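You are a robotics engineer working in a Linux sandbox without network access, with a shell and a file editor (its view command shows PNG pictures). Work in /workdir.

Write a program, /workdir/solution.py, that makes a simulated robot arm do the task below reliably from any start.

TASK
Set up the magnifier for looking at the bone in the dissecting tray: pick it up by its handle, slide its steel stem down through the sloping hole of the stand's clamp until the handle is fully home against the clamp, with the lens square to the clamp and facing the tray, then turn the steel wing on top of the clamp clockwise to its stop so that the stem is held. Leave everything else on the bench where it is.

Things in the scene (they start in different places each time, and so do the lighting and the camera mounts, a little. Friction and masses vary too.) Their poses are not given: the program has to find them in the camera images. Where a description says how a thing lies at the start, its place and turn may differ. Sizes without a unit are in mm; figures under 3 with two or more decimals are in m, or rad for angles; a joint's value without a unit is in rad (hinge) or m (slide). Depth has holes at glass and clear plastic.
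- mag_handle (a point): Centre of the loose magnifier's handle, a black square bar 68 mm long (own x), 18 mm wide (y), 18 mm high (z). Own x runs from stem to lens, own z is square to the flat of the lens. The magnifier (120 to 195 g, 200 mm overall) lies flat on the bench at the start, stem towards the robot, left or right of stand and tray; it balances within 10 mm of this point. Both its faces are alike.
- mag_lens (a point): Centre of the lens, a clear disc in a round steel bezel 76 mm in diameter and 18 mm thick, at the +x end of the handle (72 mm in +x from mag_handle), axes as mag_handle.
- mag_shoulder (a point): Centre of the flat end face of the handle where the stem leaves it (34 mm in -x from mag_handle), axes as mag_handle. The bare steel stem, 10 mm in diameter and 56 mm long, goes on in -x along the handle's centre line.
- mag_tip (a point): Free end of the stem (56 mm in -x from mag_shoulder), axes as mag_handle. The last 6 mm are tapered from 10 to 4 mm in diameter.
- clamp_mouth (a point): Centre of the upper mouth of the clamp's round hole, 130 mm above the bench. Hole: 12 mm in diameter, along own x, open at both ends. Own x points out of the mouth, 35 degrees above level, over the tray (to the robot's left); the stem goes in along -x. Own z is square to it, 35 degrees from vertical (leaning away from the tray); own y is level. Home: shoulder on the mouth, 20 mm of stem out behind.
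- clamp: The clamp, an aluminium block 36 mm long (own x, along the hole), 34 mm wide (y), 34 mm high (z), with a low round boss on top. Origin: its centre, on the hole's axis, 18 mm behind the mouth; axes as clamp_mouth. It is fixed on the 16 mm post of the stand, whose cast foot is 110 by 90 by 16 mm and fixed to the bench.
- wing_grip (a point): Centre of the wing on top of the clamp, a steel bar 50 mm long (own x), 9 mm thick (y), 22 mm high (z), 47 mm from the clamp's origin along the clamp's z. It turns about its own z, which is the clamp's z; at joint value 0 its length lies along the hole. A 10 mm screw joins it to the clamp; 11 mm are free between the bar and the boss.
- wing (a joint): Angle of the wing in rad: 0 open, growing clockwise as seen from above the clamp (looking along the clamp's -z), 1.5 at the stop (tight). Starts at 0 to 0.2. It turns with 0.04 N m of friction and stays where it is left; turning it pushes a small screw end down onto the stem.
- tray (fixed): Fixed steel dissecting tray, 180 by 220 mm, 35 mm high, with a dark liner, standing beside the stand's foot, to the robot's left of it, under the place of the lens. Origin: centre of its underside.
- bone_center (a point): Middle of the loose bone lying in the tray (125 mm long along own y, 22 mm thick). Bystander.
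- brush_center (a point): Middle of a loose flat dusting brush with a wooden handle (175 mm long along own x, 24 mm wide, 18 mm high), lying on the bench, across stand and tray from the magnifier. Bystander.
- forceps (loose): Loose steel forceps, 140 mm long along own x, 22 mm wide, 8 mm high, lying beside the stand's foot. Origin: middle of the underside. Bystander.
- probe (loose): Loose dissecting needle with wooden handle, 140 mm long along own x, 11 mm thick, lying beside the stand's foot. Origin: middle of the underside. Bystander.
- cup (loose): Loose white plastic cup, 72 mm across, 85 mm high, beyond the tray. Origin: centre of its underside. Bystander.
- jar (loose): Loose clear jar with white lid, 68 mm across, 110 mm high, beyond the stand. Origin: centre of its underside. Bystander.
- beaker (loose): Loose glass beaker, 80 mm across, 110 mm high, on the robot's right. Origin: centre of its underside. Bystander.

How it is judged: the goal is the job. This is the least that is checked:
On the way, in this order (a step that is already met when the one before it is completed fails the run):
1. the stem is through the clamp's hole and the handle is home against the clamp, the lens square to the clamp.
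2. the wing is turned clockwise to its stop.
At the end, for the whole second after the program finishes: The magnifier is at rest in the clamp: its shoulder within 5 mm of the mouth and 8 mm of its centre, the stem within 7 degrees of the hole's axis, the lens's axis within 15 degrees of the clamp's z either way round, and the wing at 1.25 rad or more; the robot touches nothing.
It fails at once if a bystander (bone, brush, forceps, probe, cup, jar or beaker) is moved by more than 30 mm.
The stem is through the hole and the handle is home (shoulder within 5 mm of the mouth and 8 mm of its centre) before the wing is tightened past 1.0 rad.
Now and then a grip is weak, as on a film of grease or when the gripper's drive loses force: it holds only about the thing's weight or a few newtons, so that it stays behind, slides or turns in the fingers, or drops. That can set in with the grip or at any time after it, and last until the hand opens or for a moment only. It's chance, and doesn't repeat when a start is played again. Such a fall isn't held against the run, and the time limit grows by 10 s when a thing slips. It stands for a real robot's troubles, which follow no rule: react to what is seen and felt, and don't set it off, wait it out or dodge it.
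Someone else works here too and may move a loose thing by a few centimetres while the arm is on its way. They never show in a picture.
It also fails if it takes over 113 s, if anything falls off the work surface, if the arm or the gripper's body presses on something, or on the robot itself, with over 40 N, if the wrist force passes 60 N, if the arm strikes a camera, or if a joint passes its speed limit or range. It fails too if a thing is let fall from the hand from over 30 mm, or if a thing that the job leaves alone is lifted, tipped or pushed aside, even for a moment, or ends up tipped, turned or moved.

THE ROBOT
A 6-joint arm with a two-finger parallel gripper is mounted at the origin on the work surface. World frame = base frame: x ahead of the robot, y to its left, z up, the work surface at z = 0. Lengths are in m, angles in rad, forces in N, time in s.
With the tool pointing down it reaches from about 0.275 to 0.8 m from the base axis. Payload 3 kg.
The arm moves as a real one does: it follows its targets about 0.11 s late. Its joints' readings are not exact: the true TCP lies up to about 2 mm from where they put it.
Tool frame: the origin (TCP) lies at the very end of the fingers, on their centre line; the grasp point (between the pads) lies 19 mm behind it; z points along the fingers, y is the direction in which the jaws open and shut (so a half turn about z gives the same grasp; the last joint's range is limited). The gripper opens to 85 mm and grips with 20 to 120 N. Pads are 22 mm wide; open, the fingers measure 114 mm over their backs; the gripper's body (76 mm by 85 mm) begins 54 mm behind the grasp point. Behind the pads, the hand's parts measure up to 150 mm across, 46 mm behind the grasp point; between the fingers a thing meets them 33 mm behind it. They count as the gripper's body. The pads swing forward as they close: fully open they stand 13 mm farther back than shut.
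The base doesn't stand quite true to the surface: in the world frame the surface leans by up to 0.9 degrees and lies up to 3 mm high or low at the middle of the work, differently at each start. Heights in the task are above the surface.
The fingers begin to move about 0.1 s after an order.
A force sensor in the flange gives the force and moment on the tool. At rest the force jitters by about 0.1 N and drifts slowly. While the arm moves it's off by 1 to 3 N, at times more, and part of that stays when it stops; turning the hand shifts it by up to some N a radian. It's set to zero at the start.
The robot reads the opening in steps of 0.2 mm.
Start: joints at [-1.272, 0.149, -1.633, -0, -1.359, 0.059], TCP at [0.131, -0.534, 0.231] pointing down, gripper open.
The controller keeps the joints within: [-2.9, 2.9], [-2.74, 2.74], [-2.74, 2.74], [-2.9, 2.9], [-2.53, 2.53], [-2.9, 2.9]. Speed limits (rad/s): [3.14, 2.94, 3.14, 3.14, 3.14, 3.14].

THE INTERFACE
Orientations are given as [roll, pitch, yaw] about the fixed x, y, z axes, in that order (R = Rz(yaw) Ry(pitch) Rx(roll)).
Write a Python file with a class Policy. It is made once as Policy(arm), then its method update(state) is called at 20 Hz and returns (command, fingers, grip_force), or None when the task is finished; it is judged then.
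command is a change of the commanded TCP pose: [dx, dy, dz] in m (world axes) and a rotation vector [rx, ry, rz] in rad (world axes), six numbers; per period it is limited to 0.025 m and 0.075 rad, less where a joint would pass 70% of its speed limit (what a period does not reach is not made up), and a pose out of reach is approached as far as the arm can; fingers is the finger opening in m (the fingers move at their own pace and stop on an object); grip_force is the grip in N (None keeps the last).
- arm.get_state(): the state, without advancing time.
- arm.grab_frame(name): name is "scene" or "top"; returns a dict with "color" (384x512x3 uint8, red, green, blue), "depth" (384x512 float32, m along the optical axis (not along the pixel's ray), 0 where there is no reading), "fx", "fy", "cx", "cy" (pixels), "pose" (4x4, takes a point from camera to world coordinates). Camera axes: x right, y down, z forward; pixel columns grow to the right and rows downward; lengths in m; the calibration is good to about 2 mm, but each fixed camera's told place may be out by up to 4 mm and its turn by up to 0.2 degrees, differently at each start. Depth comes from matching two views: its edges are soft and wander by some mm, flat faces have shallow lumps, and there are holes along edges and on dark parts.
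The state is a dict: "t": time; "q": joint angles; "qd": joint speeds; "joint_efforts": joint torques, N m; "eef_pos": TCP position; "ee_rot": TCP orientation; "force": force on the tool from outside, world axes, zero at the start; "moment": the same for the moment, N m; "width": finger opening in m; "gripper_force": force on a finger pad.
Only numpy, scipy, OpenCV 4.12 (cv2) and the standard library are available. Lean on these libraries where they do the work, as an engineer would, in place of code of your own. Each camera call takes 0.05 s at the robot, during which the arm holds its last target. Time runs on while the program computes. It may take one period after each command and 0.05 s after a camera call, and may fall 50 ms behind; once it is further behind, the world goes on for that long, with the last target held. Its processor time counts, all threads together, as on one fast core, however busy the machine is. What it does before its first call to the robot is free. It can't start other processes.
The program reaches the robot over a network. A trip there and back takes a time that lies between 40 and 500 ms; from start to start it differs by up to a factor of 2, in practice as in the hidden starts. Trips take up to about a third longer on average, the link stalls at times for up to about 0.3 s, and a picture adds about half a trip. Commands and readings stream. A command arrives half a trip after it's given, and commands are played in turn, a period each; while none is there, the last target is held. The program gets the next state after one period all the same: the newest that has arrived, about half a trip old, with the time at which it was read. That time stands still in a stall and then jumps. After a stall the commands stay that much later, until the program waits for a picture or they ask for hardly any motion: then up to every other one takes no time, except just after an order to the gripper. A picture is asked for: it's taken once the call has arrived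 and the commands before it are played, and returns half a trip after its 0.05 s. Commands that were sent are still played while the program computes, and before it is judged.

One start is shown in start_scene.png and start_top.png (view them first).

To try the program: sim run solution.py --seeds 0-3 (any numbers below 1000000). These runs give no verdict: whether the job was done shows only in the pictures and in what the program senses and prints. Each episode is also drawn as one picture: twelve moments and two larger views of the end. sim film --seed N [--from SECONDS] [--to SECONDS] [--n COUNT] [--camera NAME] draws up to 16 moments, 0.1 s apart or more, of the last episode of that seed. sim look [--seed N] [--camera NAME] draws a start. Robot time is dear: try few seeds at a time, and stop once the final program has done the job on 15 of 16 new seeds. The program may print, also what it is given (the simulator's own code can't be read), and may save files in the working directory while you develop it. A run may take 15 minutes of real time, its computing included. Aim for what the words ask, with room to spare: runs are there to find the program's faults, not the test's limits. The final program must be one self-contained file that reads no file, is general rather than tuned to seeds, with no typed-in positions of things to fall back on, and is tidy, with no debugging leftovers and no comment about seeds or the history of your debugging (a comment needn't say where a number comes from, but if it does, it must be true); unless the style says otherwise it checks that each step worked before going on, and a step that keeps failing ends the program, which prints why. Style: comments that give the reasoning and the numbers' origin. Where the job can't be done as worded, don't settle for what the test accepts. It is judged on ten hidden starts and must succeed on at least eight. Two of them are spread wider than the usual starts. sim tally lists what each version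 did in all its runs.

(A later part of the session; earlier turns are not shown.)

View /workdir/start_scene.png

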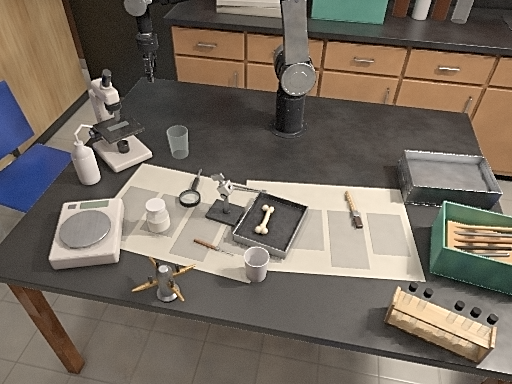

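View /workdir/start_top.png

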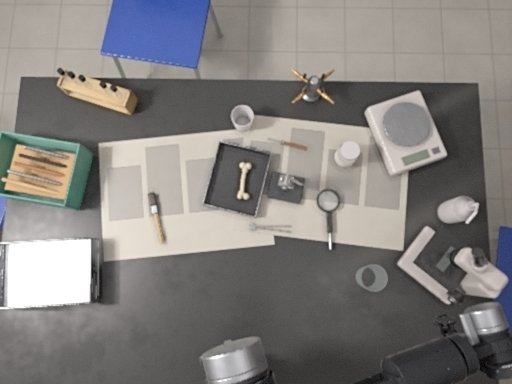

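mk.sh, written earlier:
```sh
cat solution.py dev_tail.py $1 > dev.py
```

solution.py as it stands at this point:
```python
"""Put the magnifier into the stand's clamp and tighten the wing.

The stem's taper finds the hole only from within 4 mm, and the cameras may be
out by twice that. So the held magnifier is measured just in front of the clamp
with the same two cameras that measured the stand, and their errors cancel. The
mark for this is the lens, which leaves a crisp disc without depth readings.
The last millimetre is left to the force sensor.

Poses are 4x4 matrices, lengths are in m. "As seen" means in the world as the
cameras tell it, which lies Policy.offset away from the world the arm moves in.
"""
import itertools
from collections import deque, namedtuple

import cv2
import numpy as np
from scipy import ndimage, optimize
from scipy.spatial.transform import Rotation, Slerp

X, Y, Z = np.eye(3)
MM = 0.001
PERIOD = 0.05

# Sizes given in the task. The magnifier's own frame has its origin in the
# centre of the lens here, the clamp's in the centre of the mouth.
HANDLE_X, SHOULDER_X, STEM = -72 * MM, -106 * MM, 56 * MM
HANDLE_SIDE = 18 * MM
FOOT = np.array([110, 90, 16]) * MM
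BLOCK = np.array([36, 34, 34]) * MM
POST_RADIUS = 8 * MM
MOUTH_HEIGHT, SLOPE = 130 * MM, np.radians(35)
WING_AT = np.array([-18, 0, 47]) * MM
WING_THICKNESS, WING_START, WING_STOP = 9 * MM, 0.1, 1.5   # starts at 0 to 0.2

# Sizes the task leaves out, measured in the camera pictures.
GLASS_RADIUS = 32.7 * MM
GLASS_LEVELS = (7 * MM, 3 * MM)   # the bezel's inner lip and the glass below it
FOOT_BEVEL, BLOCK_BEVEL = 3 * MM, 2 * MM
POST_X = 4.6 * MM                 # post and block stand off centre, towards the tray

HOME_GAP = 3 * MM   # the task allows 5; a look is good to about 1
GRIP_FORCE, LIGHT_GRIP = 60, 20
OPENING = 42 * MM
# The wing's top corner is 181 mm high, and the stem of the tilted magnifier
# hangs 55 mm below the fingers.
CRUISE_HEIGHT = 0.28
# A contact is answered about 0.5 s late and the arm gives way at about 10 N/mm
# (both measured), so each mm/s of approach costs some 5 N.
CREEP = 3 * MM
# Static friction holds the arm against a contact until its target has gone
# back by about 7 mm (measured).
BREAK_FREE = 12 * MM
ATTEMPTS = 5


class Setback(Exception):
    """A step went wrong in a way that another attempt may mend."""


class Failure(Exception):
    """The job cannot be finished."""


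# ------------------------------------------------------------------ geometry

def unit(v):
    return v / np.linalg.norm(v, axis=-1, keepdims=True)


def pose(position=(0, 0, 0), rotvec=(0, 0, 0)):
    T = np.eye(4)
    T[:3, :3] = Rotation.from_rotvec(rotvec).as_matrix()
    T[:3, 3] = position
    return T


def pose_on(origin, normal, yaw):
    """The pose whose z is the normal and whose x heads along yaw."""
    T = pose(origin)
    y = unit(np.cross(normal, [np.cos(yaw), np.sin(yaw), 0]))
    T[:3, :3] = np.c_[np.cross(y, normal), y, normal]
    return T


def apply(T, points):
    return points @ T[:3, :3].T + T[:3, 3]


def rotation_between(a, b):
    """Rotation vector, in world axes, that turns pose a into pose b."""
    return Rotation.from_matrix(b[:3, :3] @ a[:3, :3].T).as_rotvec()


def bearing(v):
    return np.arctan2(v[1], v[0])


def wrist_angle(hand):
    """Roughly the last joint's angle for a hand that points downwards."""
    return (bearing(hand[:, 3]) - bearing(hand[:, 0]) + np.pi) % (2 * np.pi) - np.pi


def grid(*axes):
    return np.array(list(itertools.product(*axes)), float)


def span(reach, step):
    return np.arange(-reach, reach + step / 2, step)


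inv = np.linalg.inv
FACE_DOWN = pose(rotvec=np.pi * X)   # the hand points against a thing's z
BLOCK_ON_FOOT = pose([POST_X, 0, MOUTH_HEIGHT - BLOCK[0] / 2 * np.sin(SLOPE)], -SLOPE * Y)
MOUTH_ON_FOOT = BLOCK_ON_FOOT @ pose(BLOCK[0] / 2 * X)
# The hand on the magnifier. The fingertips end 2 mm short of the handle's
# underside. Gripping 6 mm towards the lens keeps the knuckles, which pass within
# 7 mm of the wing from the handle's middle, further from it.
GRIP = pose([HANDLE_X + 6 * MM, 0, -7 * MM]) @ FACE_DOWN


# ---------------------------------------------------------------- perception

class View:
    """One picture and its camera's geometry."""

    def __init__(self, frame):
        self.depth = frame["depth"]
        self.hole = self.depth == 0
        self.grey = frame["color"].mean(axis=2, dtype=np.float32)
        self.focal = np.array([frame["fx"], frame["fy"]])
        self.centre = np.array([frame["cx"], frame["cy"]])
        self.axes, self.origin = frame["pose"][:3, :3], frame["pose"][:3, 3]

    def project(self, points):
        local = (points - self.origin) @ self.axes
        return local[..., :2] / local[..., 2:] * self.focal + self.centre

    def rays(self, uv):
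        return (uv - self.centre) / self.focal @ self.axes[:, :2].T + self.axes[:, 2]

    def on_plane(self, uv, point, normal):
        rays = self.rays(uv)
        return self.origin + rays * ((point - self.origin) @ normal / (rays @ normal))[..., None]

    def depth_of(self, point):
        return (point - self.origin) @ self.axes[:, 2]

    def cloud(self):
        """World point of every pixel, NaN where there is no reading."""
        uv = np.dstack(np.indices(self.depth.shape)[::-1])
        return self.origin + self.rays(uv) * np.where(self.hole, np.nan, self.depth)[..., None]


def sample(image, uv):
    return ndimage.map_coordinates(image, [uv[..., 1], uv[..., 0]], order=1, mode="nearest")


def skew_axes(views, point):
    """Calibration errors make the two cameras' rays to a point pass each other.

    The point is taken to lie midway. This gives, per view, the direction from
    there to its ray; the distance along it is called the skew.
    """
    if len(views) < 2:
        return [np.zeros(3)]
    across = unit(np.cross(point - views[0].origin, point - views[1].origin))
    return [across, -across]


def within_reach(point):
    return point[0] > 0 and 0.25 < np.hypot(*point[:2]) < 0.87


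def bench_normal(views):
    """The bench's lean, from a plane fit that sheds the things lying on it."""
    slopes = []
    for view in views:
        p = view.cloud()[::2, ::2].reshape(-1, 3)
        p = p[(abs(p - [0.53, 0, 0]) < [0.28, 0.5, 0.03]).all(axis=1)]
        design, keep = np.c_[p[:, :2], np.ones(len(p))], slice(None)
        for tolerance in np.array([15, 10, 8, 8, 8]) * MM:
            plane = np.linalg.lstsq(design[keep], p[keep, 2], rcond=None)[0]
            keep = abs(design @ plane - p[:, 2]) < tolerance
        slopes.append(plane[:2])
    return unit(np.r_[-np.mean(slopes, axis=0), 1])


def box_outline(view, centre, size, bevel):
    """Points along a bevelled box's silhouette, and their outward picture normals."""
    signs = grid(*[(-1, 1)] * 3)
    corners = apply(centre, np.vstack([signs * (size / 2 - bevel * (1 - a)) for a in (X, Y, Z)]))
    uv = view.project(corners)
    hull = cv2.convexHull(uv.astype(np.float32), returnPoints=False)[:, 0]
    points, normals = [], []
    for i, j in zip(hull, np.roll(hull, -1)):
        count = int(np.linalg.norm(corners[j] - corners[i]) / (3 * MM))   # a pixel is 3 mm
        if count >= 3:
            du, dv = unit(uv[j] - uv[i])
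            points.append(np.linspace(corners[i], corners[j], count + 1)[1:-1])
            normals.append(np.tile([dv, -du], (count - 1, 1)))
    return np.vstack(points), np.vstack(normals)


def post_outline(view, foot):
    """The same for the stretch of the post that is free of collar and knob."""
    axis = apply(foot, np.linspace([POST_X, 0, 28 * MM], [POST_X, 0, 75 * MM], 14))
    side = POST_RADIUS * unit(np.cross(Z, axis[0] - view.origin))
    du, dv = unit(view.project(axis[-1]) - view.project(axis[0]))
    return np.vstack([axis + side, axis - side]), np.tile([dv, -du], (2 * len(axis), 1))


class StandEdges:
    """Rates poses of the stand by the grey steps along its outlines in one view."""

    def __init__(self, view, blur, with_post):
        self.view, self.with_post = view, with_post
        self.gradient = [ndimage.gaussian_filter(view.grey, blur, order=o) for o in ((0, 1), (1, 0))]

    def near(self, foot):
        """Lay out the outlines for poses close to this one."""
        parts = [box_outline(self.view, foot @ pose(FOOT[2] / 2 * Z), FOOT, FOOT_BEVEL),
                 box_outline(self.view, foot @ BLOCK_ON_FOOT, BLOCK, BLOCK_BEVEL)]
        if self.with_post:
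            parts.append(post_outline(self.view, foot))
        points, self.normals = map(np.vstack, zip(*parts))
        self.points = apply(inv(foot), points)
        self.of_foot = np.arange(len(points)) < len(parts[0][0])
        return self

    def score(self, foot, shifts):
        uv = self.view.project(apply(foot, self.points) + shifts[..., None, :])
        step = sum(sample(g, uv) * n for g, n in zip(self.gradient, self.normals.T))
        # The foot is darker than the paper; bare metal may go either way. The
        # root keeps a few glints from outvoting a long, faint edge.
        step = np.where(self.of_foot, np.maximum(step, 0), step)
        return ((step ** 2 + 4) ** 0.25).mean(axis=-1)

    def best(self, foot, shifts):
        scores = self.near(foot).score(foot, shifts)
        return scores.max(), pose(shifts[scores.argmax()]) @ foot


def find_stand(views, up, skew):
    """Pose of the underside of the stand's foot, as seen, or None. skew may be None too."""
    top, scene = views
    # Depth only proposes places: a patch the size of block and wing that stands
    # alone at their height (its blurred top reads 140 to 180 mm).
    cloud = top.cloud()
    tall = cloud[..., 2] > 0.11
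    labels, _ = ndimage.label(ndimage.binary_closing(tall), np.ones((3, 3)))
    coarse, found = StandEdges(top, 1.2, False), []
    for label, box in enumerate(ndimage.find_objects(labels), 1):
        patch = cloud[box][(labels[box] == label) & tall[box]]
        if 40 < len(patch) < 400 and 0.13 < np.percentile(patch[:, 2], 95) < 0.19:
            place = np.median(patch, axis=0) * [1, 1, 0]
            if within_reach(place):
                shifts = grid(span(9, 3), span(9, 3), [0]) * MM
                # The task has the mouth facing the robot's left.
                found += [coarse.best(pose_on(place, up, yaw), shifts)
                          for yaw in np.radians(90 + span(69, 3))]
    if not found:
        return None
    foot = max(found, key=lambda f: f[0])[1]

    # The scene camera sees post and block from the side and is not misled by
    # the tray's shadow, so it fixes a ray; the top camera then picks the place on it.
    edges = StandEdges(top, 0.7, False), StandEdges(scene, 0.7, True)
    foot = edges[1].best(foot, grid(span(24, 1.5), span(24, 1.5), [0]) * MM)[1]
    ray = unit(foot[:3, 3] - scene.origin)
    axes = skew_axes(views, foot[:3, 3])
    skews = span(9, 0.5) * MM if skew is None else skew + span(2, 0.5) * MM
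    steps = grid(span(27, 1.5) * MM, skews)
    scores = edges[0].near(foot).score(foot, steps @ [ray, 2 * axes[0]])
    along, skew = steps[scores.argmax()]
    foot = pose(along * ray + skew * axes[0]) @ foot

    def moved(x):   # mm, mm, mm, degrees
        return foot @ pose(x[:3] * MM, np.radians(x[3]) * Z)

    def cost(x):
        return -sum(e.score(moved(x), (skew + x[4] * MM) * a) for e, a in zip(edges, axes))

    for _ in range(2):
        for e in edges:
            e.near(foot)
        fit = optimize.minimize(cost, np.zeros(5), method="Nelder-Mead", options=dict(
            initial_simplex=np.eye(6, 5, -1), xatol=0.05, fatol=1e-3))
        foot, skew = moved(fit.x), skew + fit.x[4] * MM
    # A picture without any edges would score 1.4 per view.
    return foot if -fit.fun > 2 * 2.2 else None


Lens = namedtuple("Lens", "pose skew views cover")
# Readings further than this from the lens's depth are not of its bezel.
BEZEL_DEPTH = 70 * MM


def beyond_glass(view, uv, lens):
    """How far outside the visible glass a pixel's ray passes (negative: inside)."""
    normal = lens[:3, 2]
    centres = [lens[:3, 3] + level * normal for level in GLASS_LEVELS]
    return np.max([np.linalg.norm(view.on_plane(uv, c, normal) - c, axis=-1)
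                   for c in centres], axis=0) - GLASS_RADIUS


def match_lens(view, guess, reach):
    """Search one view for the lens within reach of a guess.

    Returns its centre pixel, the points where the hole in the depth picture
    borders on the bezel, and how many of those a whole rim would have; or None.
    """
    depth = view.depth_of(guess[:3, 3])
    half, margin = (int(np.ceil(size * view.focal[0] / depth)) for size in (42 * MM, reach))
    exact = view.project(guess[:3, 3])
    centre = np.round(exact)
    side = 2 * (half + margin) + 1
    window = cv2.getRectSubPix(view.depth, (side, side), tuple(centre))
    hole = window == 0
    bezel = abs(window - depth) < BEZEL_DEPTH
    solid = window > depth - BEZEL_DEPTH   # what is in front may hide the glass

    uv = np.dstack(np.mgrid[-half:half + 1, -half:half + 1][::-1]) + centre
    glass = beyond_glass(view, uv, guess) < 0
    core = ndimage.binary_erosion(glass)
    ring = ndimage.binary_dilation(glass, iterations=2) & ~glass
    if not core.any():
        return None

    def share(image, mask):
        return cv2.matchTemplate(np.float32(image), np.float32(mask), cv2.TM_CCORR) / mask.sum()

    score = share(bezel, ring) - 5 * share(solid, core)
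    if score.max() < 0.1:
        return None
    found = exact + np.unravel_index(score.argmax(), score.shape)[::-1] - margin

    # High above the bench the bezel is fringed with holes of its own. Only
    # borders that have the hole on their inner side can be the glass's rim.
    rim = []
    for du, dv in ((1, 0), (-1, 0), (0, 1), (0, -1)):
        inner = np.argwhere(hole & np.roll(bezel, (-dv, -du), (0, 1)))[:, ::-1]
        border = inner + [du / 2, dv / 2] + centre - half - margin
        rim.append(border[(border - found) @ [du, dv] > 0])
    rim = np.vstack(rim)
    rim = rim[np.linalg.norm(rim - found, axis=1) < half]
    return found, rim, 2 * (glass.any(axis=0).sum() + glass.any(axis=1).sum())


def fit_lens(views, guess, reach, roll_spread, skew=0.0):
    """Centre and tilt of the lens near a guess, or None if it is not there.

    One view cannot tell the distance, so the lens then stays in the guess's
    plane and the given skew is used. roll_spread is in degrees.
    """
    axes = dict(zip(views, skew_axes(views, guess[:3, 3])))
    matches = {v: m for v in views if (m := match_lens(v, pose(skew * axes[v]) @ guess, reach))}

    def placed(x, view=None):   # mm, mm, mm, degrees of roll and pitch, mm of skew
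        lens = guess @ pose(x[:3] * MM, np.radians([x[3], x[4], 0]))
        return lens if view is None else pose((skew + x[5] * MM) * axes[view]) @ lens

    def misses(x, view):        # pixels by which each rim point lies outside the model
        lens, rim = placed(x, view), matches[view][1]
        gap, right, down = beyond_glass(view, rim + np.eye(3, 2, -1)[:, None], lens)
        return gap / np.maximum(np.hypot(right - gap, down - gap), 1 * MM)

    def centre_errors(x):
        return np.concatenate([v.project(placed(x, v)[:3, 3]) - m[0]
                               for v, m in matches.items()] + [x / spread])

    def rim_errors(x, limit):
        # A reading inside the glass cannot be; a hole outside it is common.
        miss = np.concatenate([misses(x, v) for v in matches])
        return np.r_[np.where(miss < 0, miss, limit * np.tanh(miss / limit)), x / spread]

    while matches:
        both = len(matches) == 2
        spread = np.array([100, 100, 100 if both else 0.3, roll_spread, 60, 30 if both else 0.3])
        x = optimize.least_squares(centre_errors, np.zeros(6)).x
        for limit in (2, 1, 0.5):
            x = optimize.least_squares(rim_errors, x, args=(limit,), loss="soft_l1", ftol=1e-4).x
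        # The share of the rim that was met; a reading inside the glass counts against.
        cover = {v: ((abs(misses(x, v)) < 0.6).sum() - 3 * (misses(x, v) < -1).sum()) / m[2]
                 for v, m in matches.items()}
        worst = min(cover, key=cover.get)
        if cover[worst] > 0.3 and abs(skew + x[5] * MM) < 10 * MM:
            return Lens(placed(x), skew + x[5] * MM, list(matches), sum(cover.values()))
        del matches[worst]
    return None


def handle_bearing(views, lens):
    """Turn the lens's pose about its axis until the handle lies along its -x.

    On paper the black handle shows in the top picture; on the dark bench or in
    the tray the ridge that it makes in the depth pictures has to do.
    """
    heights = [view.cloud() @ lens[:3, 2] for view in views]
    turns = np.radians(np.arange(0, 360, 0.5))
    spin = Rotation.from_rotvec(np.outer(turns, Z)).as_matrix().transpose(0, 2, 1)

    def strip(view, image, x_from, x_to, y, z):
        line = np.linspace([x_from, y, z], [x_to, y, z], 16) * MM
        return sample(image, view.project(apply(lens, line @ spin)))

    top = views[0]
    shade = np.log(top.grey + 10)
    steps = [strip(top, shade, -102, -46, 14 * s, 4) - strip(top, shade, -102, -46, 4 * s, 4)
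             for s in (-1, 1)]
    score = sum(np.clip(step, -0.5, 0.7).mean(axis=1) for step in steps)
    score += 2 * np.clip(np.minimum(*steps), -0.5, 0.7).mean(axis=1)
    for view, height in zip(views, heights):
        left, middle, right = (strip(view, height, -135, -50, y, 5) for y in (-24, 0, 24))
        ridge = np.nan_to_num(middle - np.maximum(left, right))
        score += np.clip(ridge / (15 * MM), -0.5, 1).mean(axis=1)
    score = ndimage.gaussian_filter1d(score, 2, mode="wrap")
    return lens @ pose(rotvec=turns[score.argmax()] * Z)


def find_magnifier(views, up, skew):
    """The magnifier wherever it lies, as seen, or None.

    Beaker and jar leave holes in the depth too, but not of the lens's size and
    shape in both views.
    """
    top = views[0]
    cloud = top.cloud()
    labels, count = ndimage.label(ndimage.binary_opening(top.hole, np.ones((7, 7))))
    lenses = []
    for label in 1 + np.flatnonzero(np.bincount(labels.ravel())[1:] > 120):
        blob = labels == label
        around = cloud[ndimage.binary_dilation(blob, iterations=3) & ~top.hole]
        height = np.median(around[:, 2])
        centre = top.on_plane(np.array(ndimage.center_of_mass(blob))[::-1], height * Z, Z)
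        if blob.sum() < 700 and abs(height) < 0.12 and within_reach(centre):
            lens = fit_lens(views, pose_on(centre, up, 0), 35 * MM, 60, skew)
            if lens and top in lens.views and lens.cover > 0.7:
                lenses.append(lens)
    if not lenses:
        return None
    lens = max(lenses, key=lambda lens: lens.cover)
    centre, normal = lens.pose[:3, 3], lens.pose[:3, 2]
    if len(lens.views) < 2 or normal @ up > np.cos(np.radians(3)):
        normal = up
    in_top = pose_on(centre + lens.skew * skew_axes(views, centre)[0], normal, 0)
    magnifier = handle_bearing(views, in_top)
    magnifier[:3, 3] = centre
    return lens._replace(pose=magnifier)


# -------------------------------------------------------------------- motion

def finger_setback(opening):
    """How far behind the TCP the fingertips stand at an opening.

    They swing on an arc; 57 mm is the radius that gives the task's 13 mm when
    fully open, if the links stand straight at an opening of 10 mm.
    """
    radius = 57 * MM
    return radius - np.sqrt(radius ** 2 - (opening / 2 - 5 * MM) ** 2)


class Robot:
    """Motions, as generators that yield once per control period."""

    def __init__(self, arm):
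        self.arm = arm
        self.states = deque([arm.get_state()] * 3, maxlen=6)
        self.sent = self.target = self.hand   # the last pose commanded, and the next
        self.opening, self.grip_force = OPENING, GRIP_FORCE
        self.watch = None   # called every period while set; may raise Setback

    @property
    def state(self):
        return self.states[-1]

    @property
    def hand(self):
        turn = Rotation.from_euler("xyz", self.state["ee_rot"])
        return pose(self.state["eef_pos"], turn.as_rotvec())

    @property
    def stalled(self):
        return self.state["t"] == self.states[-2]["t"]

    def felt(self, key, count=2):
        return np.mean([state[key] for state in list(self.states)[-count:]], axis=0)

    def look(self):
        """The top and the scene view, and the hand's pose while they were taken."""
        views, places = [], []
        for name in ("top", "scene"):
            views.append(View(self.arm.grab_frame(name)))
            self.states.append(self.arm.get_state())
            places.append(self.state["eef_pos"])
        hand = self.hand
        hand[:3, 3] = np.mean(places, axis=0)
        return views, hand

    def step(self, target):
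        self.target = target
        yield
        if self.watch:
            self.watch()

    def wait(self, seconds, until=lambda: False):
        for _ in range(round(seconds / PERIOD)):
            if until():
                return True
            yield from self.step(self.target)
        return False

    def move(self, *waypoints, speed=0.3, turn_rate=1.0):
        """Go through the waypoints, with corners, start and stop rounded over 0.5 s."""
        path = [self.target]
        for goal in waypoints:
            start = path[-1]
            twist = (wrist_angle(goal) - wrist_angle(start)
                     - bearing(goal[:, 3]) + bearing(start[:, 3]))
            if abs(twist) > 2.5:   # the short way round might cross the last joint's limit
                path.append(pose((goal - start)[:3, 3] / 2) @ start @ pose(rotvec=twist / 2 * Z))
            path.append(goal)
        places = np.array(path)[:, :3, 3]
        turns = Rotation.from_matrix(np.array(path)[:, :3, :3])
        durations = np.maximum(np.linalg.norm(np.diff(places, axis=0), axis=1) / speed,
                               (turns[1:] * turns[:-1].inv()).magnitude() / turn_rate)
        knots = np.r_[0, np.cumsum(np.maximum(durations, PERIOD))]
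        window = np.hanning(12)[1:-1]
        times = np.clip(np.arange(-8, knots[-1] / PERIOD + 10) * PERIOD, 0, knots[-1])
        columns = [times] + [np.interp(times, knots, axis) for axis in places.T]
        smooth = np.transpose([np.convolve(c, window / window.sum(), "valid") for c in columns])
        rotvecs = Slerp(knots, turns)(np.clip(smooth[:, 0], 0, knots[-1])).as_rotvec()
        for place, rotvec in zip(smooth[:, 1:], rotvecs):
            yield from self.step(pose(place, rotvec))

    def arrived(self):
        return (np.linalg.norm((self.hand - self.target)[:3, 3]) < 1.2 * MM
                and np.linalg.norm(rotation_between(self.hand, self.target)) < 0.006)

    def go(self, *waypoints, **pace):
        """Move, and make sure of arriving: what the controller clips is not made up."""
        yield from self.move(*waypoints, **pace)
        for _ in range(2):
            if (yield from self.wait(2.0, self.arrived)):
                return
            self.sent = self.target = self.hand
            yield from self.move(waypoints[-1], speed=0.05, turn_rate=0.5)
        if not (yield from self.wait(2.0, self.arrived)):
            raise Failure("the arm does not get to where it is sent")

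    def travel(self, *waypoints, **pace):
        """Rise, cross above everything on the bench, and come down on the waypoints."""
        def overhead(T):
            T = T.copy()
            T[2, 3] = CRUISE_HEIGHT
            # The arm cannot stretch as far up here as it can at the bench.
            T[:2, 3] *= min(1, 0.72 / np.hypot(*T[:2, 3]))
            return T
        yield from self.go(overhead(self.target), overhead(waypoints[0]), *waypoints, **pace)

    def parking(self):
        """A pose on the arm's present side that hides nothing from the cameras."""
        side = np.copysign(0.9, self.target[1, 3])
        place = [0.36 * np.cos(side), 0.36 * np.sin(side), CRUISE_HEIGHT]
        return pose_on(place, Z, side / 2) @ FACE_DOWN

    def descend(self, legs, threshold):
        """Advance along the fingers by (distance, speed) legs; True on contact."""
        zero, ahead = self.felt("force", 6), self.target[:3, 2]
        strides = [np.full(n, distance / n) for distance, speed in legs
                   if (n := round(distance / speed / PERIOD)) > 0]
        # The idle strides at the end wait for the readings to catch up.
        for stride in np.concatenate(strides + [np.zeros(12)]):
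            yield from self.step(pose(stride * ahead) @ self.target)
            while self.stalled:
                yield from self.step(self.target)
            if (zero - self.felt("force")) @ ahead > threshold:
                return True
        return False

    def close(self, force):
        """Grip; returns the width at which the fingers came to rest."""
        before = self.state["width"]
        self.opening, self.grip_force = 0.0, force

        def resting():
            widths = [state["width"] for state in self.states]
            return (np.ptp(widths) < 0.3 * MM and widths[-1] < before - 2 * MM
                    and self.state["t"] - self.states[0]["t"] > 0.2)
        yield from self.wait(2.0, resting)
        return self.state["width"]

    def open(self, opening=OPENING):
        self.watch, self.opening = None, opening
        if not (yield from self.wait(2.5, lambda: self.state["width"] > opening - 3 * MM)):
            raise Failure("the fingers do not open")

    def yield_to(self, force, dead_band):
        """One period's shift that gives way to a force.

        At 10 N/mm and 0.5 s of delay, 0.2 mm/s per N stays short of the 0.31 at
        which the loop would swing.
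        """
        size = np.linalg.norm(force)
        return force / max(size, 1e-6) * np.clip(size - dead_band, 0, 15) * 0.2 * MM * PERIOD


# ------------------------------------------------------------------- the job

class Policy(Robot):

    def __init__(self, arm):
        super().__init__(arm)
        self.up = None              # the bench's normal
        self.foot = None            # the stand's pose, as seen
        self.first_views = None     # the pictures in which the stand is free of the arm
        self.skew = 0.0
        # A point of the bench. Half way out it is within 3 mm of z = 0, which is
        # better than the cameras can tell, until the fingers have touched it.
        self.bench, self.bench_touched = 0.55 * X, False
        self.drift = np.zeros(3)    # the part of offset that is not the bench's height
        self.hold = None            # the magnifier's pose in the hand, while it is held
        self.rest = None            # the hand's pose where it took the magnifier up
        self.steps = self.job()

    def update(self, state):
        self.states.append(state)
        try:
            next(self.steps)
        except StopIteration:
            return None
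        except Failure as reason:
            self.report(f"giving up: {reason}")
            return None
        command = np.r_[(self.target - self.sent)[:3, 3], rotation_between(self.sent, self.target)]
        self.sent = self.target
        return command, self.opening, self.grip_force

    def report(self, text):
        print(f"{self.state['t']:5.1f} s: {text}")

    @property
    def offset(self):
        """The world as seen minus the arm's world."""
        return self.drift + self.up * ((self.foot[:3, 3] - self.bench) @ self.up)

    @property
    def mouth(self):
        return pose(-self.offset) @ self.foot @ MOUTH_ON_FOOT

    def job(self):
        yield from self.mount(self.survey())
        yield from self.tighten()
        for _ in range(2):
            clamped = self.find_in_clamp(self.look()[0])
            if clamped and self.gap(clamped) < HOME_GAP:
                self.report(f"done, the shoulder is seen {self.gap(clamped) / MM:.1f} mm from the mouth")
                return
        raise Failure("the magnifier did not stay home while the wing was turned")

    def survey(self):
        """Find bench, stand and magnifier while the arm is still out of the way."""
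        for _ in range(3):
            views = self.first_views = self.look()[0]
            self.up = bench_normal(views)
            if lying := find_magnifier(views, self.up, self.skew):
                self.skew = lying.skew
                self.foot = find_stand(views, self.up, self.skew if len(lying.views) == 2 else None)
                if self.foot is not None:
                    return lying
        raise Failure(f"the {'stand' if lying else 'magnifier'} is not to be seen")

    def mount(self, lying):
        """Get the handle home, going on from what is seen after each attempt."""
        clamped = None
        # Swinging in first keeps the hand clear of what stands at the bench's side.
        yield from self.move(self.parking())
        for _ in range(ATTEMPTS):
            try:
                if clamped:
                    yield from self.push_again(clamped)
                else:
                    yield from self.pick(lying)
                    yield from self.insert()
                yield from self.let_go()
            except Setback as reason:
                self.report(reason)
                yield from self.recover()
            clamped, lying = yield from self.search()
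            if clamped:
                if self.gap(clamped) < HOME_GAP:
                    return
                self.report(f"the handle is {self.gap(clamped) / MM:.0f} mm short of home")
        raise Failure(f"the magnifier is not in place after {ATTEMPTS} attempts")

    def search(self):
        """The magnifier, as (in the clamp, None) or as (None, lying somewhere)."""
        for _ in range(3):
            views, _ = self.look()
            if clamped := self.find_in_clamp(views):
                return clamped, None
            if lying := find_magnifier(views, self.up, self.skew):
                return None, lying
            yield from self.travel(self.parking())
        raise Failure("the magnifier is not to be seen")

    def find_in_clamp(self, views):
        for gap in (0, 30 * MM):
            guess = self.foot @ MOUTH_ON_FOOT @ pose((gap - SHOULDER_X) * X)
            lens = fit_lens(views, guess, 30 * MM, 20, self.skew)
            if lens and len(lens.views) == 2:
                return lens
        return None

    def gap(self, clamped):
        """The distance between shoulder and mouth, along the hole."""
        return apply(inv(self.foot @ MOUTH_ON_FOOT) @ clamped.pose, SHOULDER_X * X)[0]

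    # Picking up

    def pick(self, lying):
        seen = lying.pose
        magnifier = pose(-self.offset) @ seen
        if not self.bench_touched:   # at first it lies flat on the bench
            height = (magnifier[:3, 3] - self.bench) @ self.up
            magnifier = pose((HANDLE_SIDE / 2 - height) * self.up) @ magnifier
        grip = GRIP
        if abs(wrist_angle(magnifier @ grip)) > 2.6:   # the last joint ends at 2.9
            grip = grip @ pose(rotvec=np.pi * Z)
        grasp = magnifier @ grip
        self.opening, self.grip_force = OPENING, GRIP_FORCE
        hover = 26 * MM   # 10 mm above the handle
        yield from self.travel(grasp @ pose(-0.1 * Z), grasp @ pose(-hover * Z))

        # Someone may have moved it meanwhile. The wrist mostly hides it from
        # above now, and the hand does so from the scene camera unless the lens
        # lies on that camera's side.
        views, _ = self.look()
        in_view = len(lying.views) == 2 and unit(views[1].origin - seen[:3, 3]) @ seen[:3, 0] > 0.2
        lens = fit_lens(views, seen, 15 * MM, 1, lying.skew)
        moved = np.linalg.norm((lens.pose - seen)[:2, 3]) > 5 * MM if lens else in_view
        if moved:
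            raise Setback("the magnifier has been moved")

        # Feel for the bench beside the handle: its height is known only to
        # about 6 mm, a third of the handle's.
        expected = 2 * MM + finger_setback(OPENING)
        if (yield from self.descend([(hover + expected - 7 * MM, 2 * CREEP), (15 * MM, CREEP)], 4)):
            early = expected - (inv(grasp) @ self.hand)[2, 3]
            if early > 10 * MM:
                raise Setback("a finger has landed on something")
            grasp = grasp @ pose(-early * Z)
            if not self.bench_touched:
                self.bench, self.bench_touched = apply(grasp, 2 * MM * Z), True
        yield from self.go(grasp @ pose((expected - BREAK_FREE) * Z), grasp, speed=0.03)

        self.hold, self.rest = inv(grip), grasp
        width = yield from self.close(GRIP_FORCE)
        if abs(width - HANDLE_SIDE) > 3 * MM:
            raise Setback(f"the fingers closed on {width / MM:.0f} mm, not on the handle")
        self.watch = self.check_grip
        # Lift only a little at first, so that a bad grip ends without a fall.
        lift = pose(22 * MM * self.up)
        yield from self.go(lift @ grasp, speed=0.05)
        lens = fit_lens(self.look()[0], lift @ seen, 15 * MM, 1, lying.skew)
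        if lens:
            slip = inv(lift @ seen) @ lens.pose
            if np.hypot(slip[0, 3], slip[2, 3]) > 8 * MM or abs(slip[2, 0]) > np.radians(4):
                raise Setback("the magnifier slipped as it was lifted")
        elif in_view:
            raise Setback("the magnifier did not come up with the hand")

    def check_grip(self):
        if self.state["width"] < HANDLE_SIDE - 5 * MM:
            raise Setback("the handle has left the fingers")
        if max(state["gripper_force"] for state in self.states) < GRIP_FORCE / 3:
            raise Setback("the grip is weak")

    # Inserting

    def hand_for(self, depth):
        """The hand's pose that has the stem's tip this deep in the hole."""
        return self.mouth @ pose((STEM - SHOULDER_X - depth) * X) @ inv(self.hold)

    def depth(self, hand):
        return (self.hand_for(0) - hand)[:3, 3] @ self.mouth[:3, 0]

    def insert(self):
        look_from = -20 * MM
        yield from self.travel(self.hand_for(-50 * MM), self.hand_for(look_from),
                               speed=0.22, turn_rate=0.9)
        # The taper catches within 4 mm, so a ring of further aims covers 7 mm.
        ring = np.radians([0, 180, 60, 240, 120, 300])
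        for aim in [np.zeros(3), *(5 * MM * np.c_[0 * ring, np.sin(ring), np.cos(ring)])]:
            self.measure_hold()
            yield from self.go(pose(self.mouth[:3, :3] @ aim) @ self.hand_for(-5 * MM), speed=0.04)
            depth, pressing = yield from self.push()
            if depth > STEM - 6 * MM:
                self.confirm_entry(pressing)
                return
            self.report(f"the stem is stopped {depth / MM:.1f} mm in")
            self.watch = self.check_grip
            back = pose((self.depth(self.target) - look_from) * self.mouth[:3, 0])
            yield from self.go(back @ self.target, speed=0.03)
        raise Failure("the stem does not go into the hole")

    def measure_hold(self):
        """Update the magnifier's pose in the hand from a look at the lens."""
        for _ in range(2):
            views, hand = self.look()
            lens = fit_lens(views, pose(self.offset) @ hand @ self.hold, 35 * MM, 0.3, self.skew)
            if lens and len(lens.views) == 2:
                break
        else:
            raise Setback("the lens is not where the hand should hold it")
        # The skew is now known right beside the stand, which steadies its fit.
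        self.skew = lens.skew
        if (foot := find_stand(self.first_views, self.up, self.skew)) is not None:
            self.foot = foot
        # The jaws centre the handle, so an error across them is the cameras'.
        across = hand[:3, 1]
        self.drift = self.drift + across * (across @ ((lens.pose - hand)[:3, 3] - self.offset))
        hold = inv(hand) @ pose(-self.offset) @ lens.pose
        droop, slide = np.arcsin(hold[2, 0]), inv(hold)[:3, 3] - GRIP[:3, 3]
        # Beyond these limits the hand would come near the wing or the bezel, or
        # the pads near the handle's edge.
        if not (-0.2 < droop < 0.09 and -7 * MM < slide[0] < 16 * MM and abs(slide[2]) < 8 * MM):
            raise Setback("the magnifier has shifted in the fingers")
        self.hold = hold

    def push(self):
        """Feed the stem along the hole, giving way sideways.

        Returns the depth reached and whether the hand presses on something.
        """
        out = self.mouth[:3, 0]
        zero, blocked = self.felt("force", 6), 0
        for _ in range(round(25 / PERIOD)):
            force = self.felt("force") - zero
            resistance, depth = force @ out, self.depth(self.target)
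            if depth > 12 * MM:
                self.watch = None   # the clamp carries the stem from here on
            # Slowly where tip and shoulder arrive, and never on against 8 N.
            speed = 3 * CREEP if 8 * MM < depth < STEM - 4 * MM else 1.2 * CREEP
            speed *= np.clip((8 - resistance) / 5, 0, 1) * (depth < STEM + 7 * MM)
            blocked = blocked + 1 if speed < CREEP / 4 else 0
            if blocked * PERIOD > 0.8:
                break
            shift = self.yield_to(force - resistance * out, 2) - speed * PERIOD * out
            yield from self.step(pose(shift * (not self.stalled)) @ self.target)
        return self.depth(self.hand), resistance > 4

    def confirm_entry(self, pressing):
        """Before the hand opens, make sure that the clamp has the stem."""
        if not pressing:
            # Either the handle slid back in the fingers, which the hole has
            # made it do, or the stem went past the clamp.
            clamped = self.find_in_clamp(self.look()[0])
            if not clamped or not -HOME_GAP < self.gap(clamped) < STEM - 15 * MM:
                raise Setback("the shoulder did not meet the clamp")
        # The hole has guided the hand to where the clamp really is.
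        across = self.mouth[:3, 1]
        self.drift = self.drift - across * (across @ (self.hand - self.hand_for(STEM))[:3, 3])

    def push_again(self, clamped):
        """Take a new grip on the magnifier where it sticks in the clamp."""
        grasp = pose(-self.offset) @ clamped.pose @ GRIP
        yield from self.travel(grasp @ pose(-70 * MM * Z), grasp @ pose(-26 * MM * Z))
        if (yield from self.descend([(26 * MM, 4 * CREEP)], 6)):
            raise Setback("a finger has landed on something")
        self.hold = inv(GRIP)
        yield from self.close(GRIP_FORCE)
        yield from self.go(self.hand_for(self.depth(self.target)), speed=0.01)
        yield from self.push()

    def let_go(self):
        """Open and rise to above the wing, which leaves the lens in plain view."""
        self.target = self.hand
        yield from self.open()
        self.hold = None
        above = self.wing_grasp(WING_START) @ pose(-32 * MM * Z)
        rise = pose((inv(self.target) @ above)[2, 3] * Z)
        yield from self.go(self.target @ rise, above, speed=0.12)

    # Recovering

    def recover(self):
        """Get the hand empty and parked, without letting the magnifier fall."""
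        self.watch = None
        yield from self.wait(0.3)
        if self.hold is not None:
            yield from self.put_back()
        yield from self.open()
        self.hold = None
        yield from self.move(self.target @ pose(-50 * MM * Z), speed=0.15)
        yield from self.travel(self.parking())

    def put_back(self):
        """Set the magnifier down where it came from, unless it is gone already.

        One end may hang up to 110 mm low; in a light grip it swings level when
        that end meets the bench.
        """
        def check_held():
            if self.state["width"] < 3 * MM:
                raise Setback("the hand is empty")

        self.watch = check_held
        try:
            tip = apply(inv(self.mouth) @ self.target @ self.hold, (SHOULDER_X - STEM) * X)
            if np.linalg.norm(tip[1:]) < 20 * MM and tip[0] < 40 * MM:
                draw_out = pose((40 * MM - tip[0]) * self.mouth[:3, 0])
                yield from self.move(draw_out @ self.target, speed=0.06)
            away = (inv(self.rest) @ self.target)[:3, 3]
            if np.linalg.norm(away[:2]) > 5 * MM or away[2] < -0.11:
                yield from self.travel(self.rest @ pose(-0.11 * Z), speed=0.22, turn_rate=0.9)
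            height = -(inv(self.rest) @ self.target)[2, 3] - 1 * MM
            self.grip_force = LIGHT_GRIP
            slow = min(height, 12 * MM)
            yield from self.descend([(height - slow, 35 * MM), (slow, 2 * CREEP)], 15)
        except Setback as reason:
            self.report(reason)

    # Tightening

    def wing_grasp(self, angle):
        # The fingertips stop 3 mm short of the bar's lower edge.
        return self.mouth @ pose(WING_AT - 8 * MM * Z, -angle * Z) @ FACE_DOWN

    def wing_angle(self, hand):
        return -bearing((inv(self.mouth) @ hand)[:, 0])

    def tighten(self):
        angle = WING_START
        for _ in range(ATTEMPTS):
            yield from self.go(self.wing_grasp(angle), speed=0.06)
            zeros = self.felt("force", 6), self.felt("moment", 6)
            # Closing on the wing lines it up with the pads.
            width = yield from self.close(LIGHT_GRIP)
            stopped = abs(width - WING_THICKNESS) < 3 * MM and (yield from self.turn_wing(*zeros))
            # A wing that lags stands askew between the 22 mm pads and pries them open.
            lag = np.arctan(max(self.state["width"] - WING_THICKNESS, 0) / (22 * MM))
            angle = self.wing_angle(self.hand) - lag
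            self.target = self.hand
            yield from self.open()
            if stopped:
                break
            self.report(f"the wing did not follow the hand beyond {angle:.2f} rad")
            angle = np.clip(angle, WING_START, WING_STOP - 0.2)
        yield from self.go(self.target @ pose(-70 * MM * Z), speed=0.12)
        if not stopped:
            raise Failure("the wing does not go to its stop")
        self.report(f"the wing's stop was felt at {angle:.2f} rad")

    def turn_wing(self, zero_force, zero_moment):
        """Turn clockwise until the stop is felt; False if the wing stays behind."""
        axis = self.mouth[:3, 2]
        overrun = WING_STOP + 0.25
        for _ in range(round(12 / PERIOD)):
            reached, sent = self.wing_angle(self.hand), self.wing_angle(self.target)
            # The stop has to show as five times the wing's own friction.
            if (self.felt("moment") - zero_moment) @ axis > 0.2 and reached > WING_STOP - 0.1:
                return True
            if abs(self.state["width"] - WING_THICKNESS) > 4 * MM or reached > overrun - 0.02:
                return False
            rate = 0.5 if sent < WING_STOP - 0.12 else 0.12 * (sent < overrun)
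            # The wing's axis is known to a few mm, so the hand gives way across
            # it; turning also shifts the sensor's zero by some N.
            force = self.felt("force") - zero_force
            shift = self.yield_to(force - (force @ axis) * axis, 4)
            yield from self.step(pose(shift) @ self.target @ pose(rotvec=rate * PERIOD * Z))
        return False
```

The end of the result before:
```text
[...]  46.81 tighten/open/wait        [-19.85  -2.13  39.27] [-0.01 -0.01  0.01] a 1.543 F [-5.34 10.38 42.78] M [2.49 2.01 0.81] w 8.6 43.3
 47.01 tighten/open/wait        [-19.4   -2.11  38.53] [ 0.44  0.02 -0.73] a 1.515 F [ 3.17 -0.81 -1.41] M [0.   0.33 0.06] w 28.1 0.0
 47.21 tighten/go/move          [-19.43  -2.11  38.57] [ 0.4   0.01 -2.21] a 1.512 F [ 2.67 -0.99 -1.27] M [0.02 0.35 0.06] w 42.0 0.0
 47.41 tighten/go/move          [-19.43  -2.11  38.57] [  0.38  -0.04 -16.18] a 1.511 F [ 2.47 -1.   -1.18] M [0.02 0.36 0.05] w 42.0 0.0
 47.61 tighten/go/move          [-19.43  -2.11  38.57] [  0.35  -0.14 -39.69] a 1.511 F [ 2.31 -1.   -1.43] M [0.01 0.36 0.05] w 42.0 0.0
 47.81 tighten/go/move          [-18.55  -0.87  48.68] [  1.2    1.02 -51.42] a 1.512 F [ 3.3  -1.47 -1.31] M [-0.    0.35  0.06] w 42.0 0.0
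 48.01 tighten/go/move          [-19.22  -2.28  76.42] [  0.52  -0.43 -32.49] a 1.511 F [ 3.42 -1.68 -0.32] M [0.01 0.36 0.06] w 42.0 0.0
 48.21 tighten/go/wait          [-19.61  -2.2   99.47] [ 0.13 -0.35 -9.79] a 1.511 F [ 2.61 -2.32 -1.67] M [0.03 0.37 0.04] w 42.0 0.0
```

```bash
cd /workdir; python3 - <<'E'
s=open('solution.py').read()
a=s.index('    def wing_angle(self, hand):')
s=s[:a]+'''    def wing_angle(self, hand):
        """The wing's angle when this hand drives it: it lags as far as the gap
        between the 22 mm pads lets it stand askew."""
        lag = np.arctan(max(self.state["width"] - WING_THICKNESS, 0) / (22 * MM))
        return -bearing((inv(self.mouth) @ hand)[:, 0]) - lag

    def tighten(self):
        angle = WING_START
        for _ in range(ATTEMPTS):
            yield from self.go(self.wing_grasp(angle), speed=0.06)
            zeros = self.felt("force", 6), self.felt("moment", 6)
            # Closing lines the wing up with the pads, and shows that it is there.
            width = yield from self.close(LIGHT_GRIP)
            stopped = abs(width - WING_THICKNESS) < 3 * MM and (yield from self.turn_wing(*zeros))
            angle = self.wing_angle(self.hand)
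            self.target = self.hand
            yield from self.open()
            if stopped:
                break
            self.report(f"the wing did not follow the hand beyond {angle:.2f} rad")
            angle = np.clip(angle, WING_START, WING_STOP - 0.2)
        yield from self.go(self.target @ pose(-70 * MM * Z), speed=0.12)
        if not stopped:
            raise Failure("the wing does not go to its stop")
        self.report(f"the wing's stop was felt at {angle:.2f} rad")

    def turn_wing(self, zero_force, zero_moment):
        """Turn clockwise until the stop is felt; False if the wing stays behind."""
        # The hand's axis is some 2 mm off the wing's. Pads that squeeze the wing
        # make over 40 N of that at the wrist (measured), so they get 3 mm of play
        # and drive it as a spanner does.
        self.opening = WING_THICKNESS + 3 * MM
        axis, overrun = self.mouth[:3, 2], WING_STOP + 0.25
        for _ in range(round(12 / PERIOD)):
            reached, sent = self.wing_angle(self.hand), self.wing_angle(self.target)
            # The stop has to show as five times the wing's own friction.
            if (self.felt("moment") - zero_moment) @ axis > 0.2 and reached > WING_STOP - 0.12:
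                return True
            if self.state["width"] > self.opening + 4 * MM or reached > overrun - 0.02:
                return False
            rate = 0.5 if sent < WING_STOP - 0.1 else 0.12 * (sent < overrun)
            # The dead band covers the shift that turning gives the sensor's zero.
            shift = self.yield_to(self.felt("force") - zero_force, 5)
            yield from self.step(pose(shift) @ self.target @ pose(rotvec=rate * PERIOD * Z))
        return False
'''
open('solution.py','w').write(s)
E
sh mk.sh; time sim run dev.py --seeds 3-8
```

```text
seed 3: ran (66.0 s, 0.74 s of it while the program computed)
  peaks (forces smoothed over 0.04 s; joint_speed as a share of its limit): {'wrist_N': 20.58, 'joint_speed': 0.38}; upsets: ['magnifier was moved 25 mm at 5.5 s']
  printed:
      8.8 s: the magnifier has been moved
       hold slide [-3.1  0.  -1.7] droop -0.2 offset [-0.7  0.1 -4.5] skew -2.1 bench [565.  289.1  -0.8]
       push t=50.1 depth 54.5 True off-axis [0.1 0.6] Fmin [-1.7 -0.5 -1.2] Fmax [17.4  1.4  2.9]
       clamped lens [106.8   1.1  -8.4] shoulder [ 1.   1.2 -3. ] rpy [-2.2  2.9 -0.1] cover 0.87
     63.1 s: the wing's stop was felt at 1.52 rad
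       clamped lens [108.2   1.6  -4.8] shoulder [ 2.3  1.7 -1.9] rpy [-1.5  1.6 -0. ] cover 0.97
     64.4 s: done, the shoulder is seen 2.3 mm from the mouth
    /workdir/logs/r292749_22159.pkl
seed 4: ran (95.78 s, 1.07 s of it while the program computed)
  peaks (forces smoothed over 0.04 s; joint_speed as a share of its limit): {'wrist_N': 31.13, 'joint_speed': 0.47}
  printed:
     18.7 s: the grip is weak
     19.1 s: the hand is empty
       hold slide [-3.8  0.   3.2] droop -1.4 offset [-4.8  1.7  3.9] skew -0.9 bench [466.5 215.1   3.5]
       push t=54.2 depth 1.8 True off-axis [-0.9  1.1] Fmin [-0.1 -0.9 -0.7] Fmax [17.2  2.   1.6]
     54.2 s: the stem is stopped 1.8 mm in
       hold slide [-3.7  0.   2.7] droop -1.0 offset [-5.   1.7  3.9] skew -1.1 bench [466.5 215.1   3.5]
       push t=62.5 depth 1.4 True off-axis [-0.2  5.4] Fmin [-1.  -0.7 -0.8] Fmax [14.2  1.8  1.3]
     62.5 s: the stem is stopped 1.4 mm in
       hold slide [-2.9  0.   2.1] droop -0.3 offset [-4.9  1.7  4.2] skew -0.7 bench [466.5 215.1   3.5]
       push t=79.2 depth 57.6 True off-axis [ 2.2 -0.8] Fmin [-0.2 -2.4 -0.3] Fmax [16.2  6.7  8.3]
       clamped lens [105.2   0.2  -7.8] shoulder [-0.7  0.  -3.4] rpy [5.5 2.4 0.1] cover 1.33
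     92.7 s: the wing's stop was felt at 1.53 rad
       clamped lens [105.1   0.4  -5.7] shoulder [-0.9  0.3 -4.8] rpy [4.8 0.5 0. ] cover 1.48
     94.2 s: done, the shoulder is seen -0.9 mm from the mouth
    /workdir/logs/r319357_22197.pkl
seed 5: ran (54.26 s, 0.66 s of it while the program computed)
  peaks (forces smoothed over 0.04 s; joint_speed as a share of its limit): {'wrist_N': 24.99, 'joint_speed': 0.23}
  printed:
       hold slide [-0.2  0.   1.3] droop -0.7 offset [-1.5  0.4 -0.1] skew 0.1 bench [ 453.7 -255.5   -3.4]
       push t=38.2 depth 56.3 True off-axis [-0.3  0.1] Fmin [-0.6 -0.2 -3.3] Fmax [13.8  4.8  1.3]
       clamped lens [106.   -0.8  -8. ] shoulder [ 0.1 -0.7 -2.6] rpy [-1.   2.9 -0. ] cover 1.27
     51.4 s: the wing's stop was felt at 1.54 rad
       clamped lens [106.3  -0.8  -5. ] shoulder [ 0.4 -0.8 -0.8] rpy [-1.5  2.2 -0. ] cover 1.33
     52.7 s: done, the shoulder is seen 0.4 mm from the mouth
    /workdir/logs/r293098_22150.pkl
seed 6: ran (72.61 s, 0.97 s of it while the program computed)
  peaks (forces smoothed over 0.04 s; joint_speed as a share of its limit): {'wrist_N': 23.51, 'joint_speed': 0.28}
  printed:
       hold slide [2.8 0.  2.9] droop -0.7 offset [-2.1  0.5  1.6] skew 1.2 bench [ 545.7 -237.7    2.4]
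       push t=30.5 depth 2.7 True off-axis [-0.2  0.7] Fmin [-0.7 -1.2 -1.1] Fmax [17.8  1.1  0.7]
     30.5 s: the stem is stopped 2.7 mm in
       hold slide [2.6 0.  2.3] droop -0.4 offset [-2.1  0.5  1.6] skew 0.8 bench [ 545.7 -237.7    2.4]
       push t=39.3 depth 1.8 True off-axis [-0.1  5.3] Fmin [-1.2 -1.2 -0.5] Fmax [15.5  2.4  1.8]
     39.3 s: the stem is stopped 1.8 mm in
       hold slide [1.9 0.  2.4] droop -0.8 offset [-1.3  0.3  1.6] skew 1.2 bench [ 545.7 -237.7    2.4]
       push t=55.0 depth 56.5 True off-axis [ 1.6 -2.6] Fmin [-0.7 -0.9 -0.6] Fmax [23.3  6.2  8. ]
       clamped lens [105.6   1.4  -7.5] shoulder [-0.3  1.4 -2.9] rpy [0.5 2.5 0. ] cover 0.90
     69.6 s: the wing's stop was felt at 1.39 rad
       clamped lens [105.6  -0.   -5.7] shoulder [-0.3  0.1 -1.5] rpy [-3.   2.3 -0.1] cover 0.97
     71.0 s: done, the shoulder is seen -0.3 mm from the mouth
    /workdir/logs/r301082_22171.pkl
seed 7: ran (53.45 s, 0.64 s of it while the program computed)
  peaks (forces smoothed over 0.04 s; joint_speed as a share of its limit): {'wrist_N': 24.18, 'joint_speed': 0.53}
  printed:
       hold slide [-1.4  0.   1.3] droop 0.4 offset [-2.5  0.7  1. ] skew -1.9 bench [567.6 313.7   5.8]
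       push t=38.2 depth 57.5 True off-axis [0.3 0.2] Fmin [-0.7 -0.6 -1. ] Fmax [24.5  1.7  6.4]
       clamped lens [105.4   0.4  -8.4] shoulder [-0.5  0.4 -3.2] rpy [0.  2.8 0. ] cover 1.08
     50.8 s: the wing's stop was felt at 1.53 rad
       clamped lens [106.1   0.2  -5.5] shoulder [ 0.2  0.2 -1.8] rpy [-0.8  2.  -0. ] cover 1.30
     51.9 s: done, the shoulder is seen 0.2 mm from the mouth
    /workdir/logs/r264855_22207.pkl
seed 8: ran (66.39 s, 0.78 s of it while the program computed)
  peaks (forces smoothed over 0.04 s; joint_speed as a share of its limit): {'wrist_N': 32.03, 'joint_speed': 0.44}; upsets: ['magnifier was moved 16 mm at 6.1 s']
  printed:
      8.6 s: the magnifier has been moved
       hold slide [ 0.2 -0.  -1.6] droop 0.7 offset [-2.8  0.1 -8.3] skew -0.5 bench [549.2 238.9  -0.2]
       push t=50.2 depth 55.1 True off-axis [0.8 1.4] Fmin [-0.7 -1.  -0.6] Fmax [23.1  5.7  6. ]
       clamped lens [106.1   0.1  -7.9] shoulder [0.4 0.6 0.6] rpy [-6.7  4.6 -0.3] cover 1.33
     63.4 s: the wing's stop was felt at 1.53 rad
       clamped lens [106.4   0.1  -4.8] shoulder [0.5 0.4 0.6] rpy [-6.7  3.  -0.2] cover 1.17
     64.8 s: done, the shoulder is seen 0.5 mm from the mouth
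    /workdir/logs/r296707_22228.pkl
seed 3 drawn, picture: /workdir/pics/film_27_3.png
seed 4 drawn, picture: /workdir/pics/film_27_4.png
seed 5 drawn, picture: /workdir/pics/film_27_5.png
seed 6 drawn, picture: /workdir/pics/film_27_6.png
seed 7 drawn, picture: /workdir/pics/film_27_7.png
seed 8 drawn, picture: /workdir/pics/film_27_8.png
6 run

real	2m22.958s
user	0m0.033s
sys	0m0.000s
```

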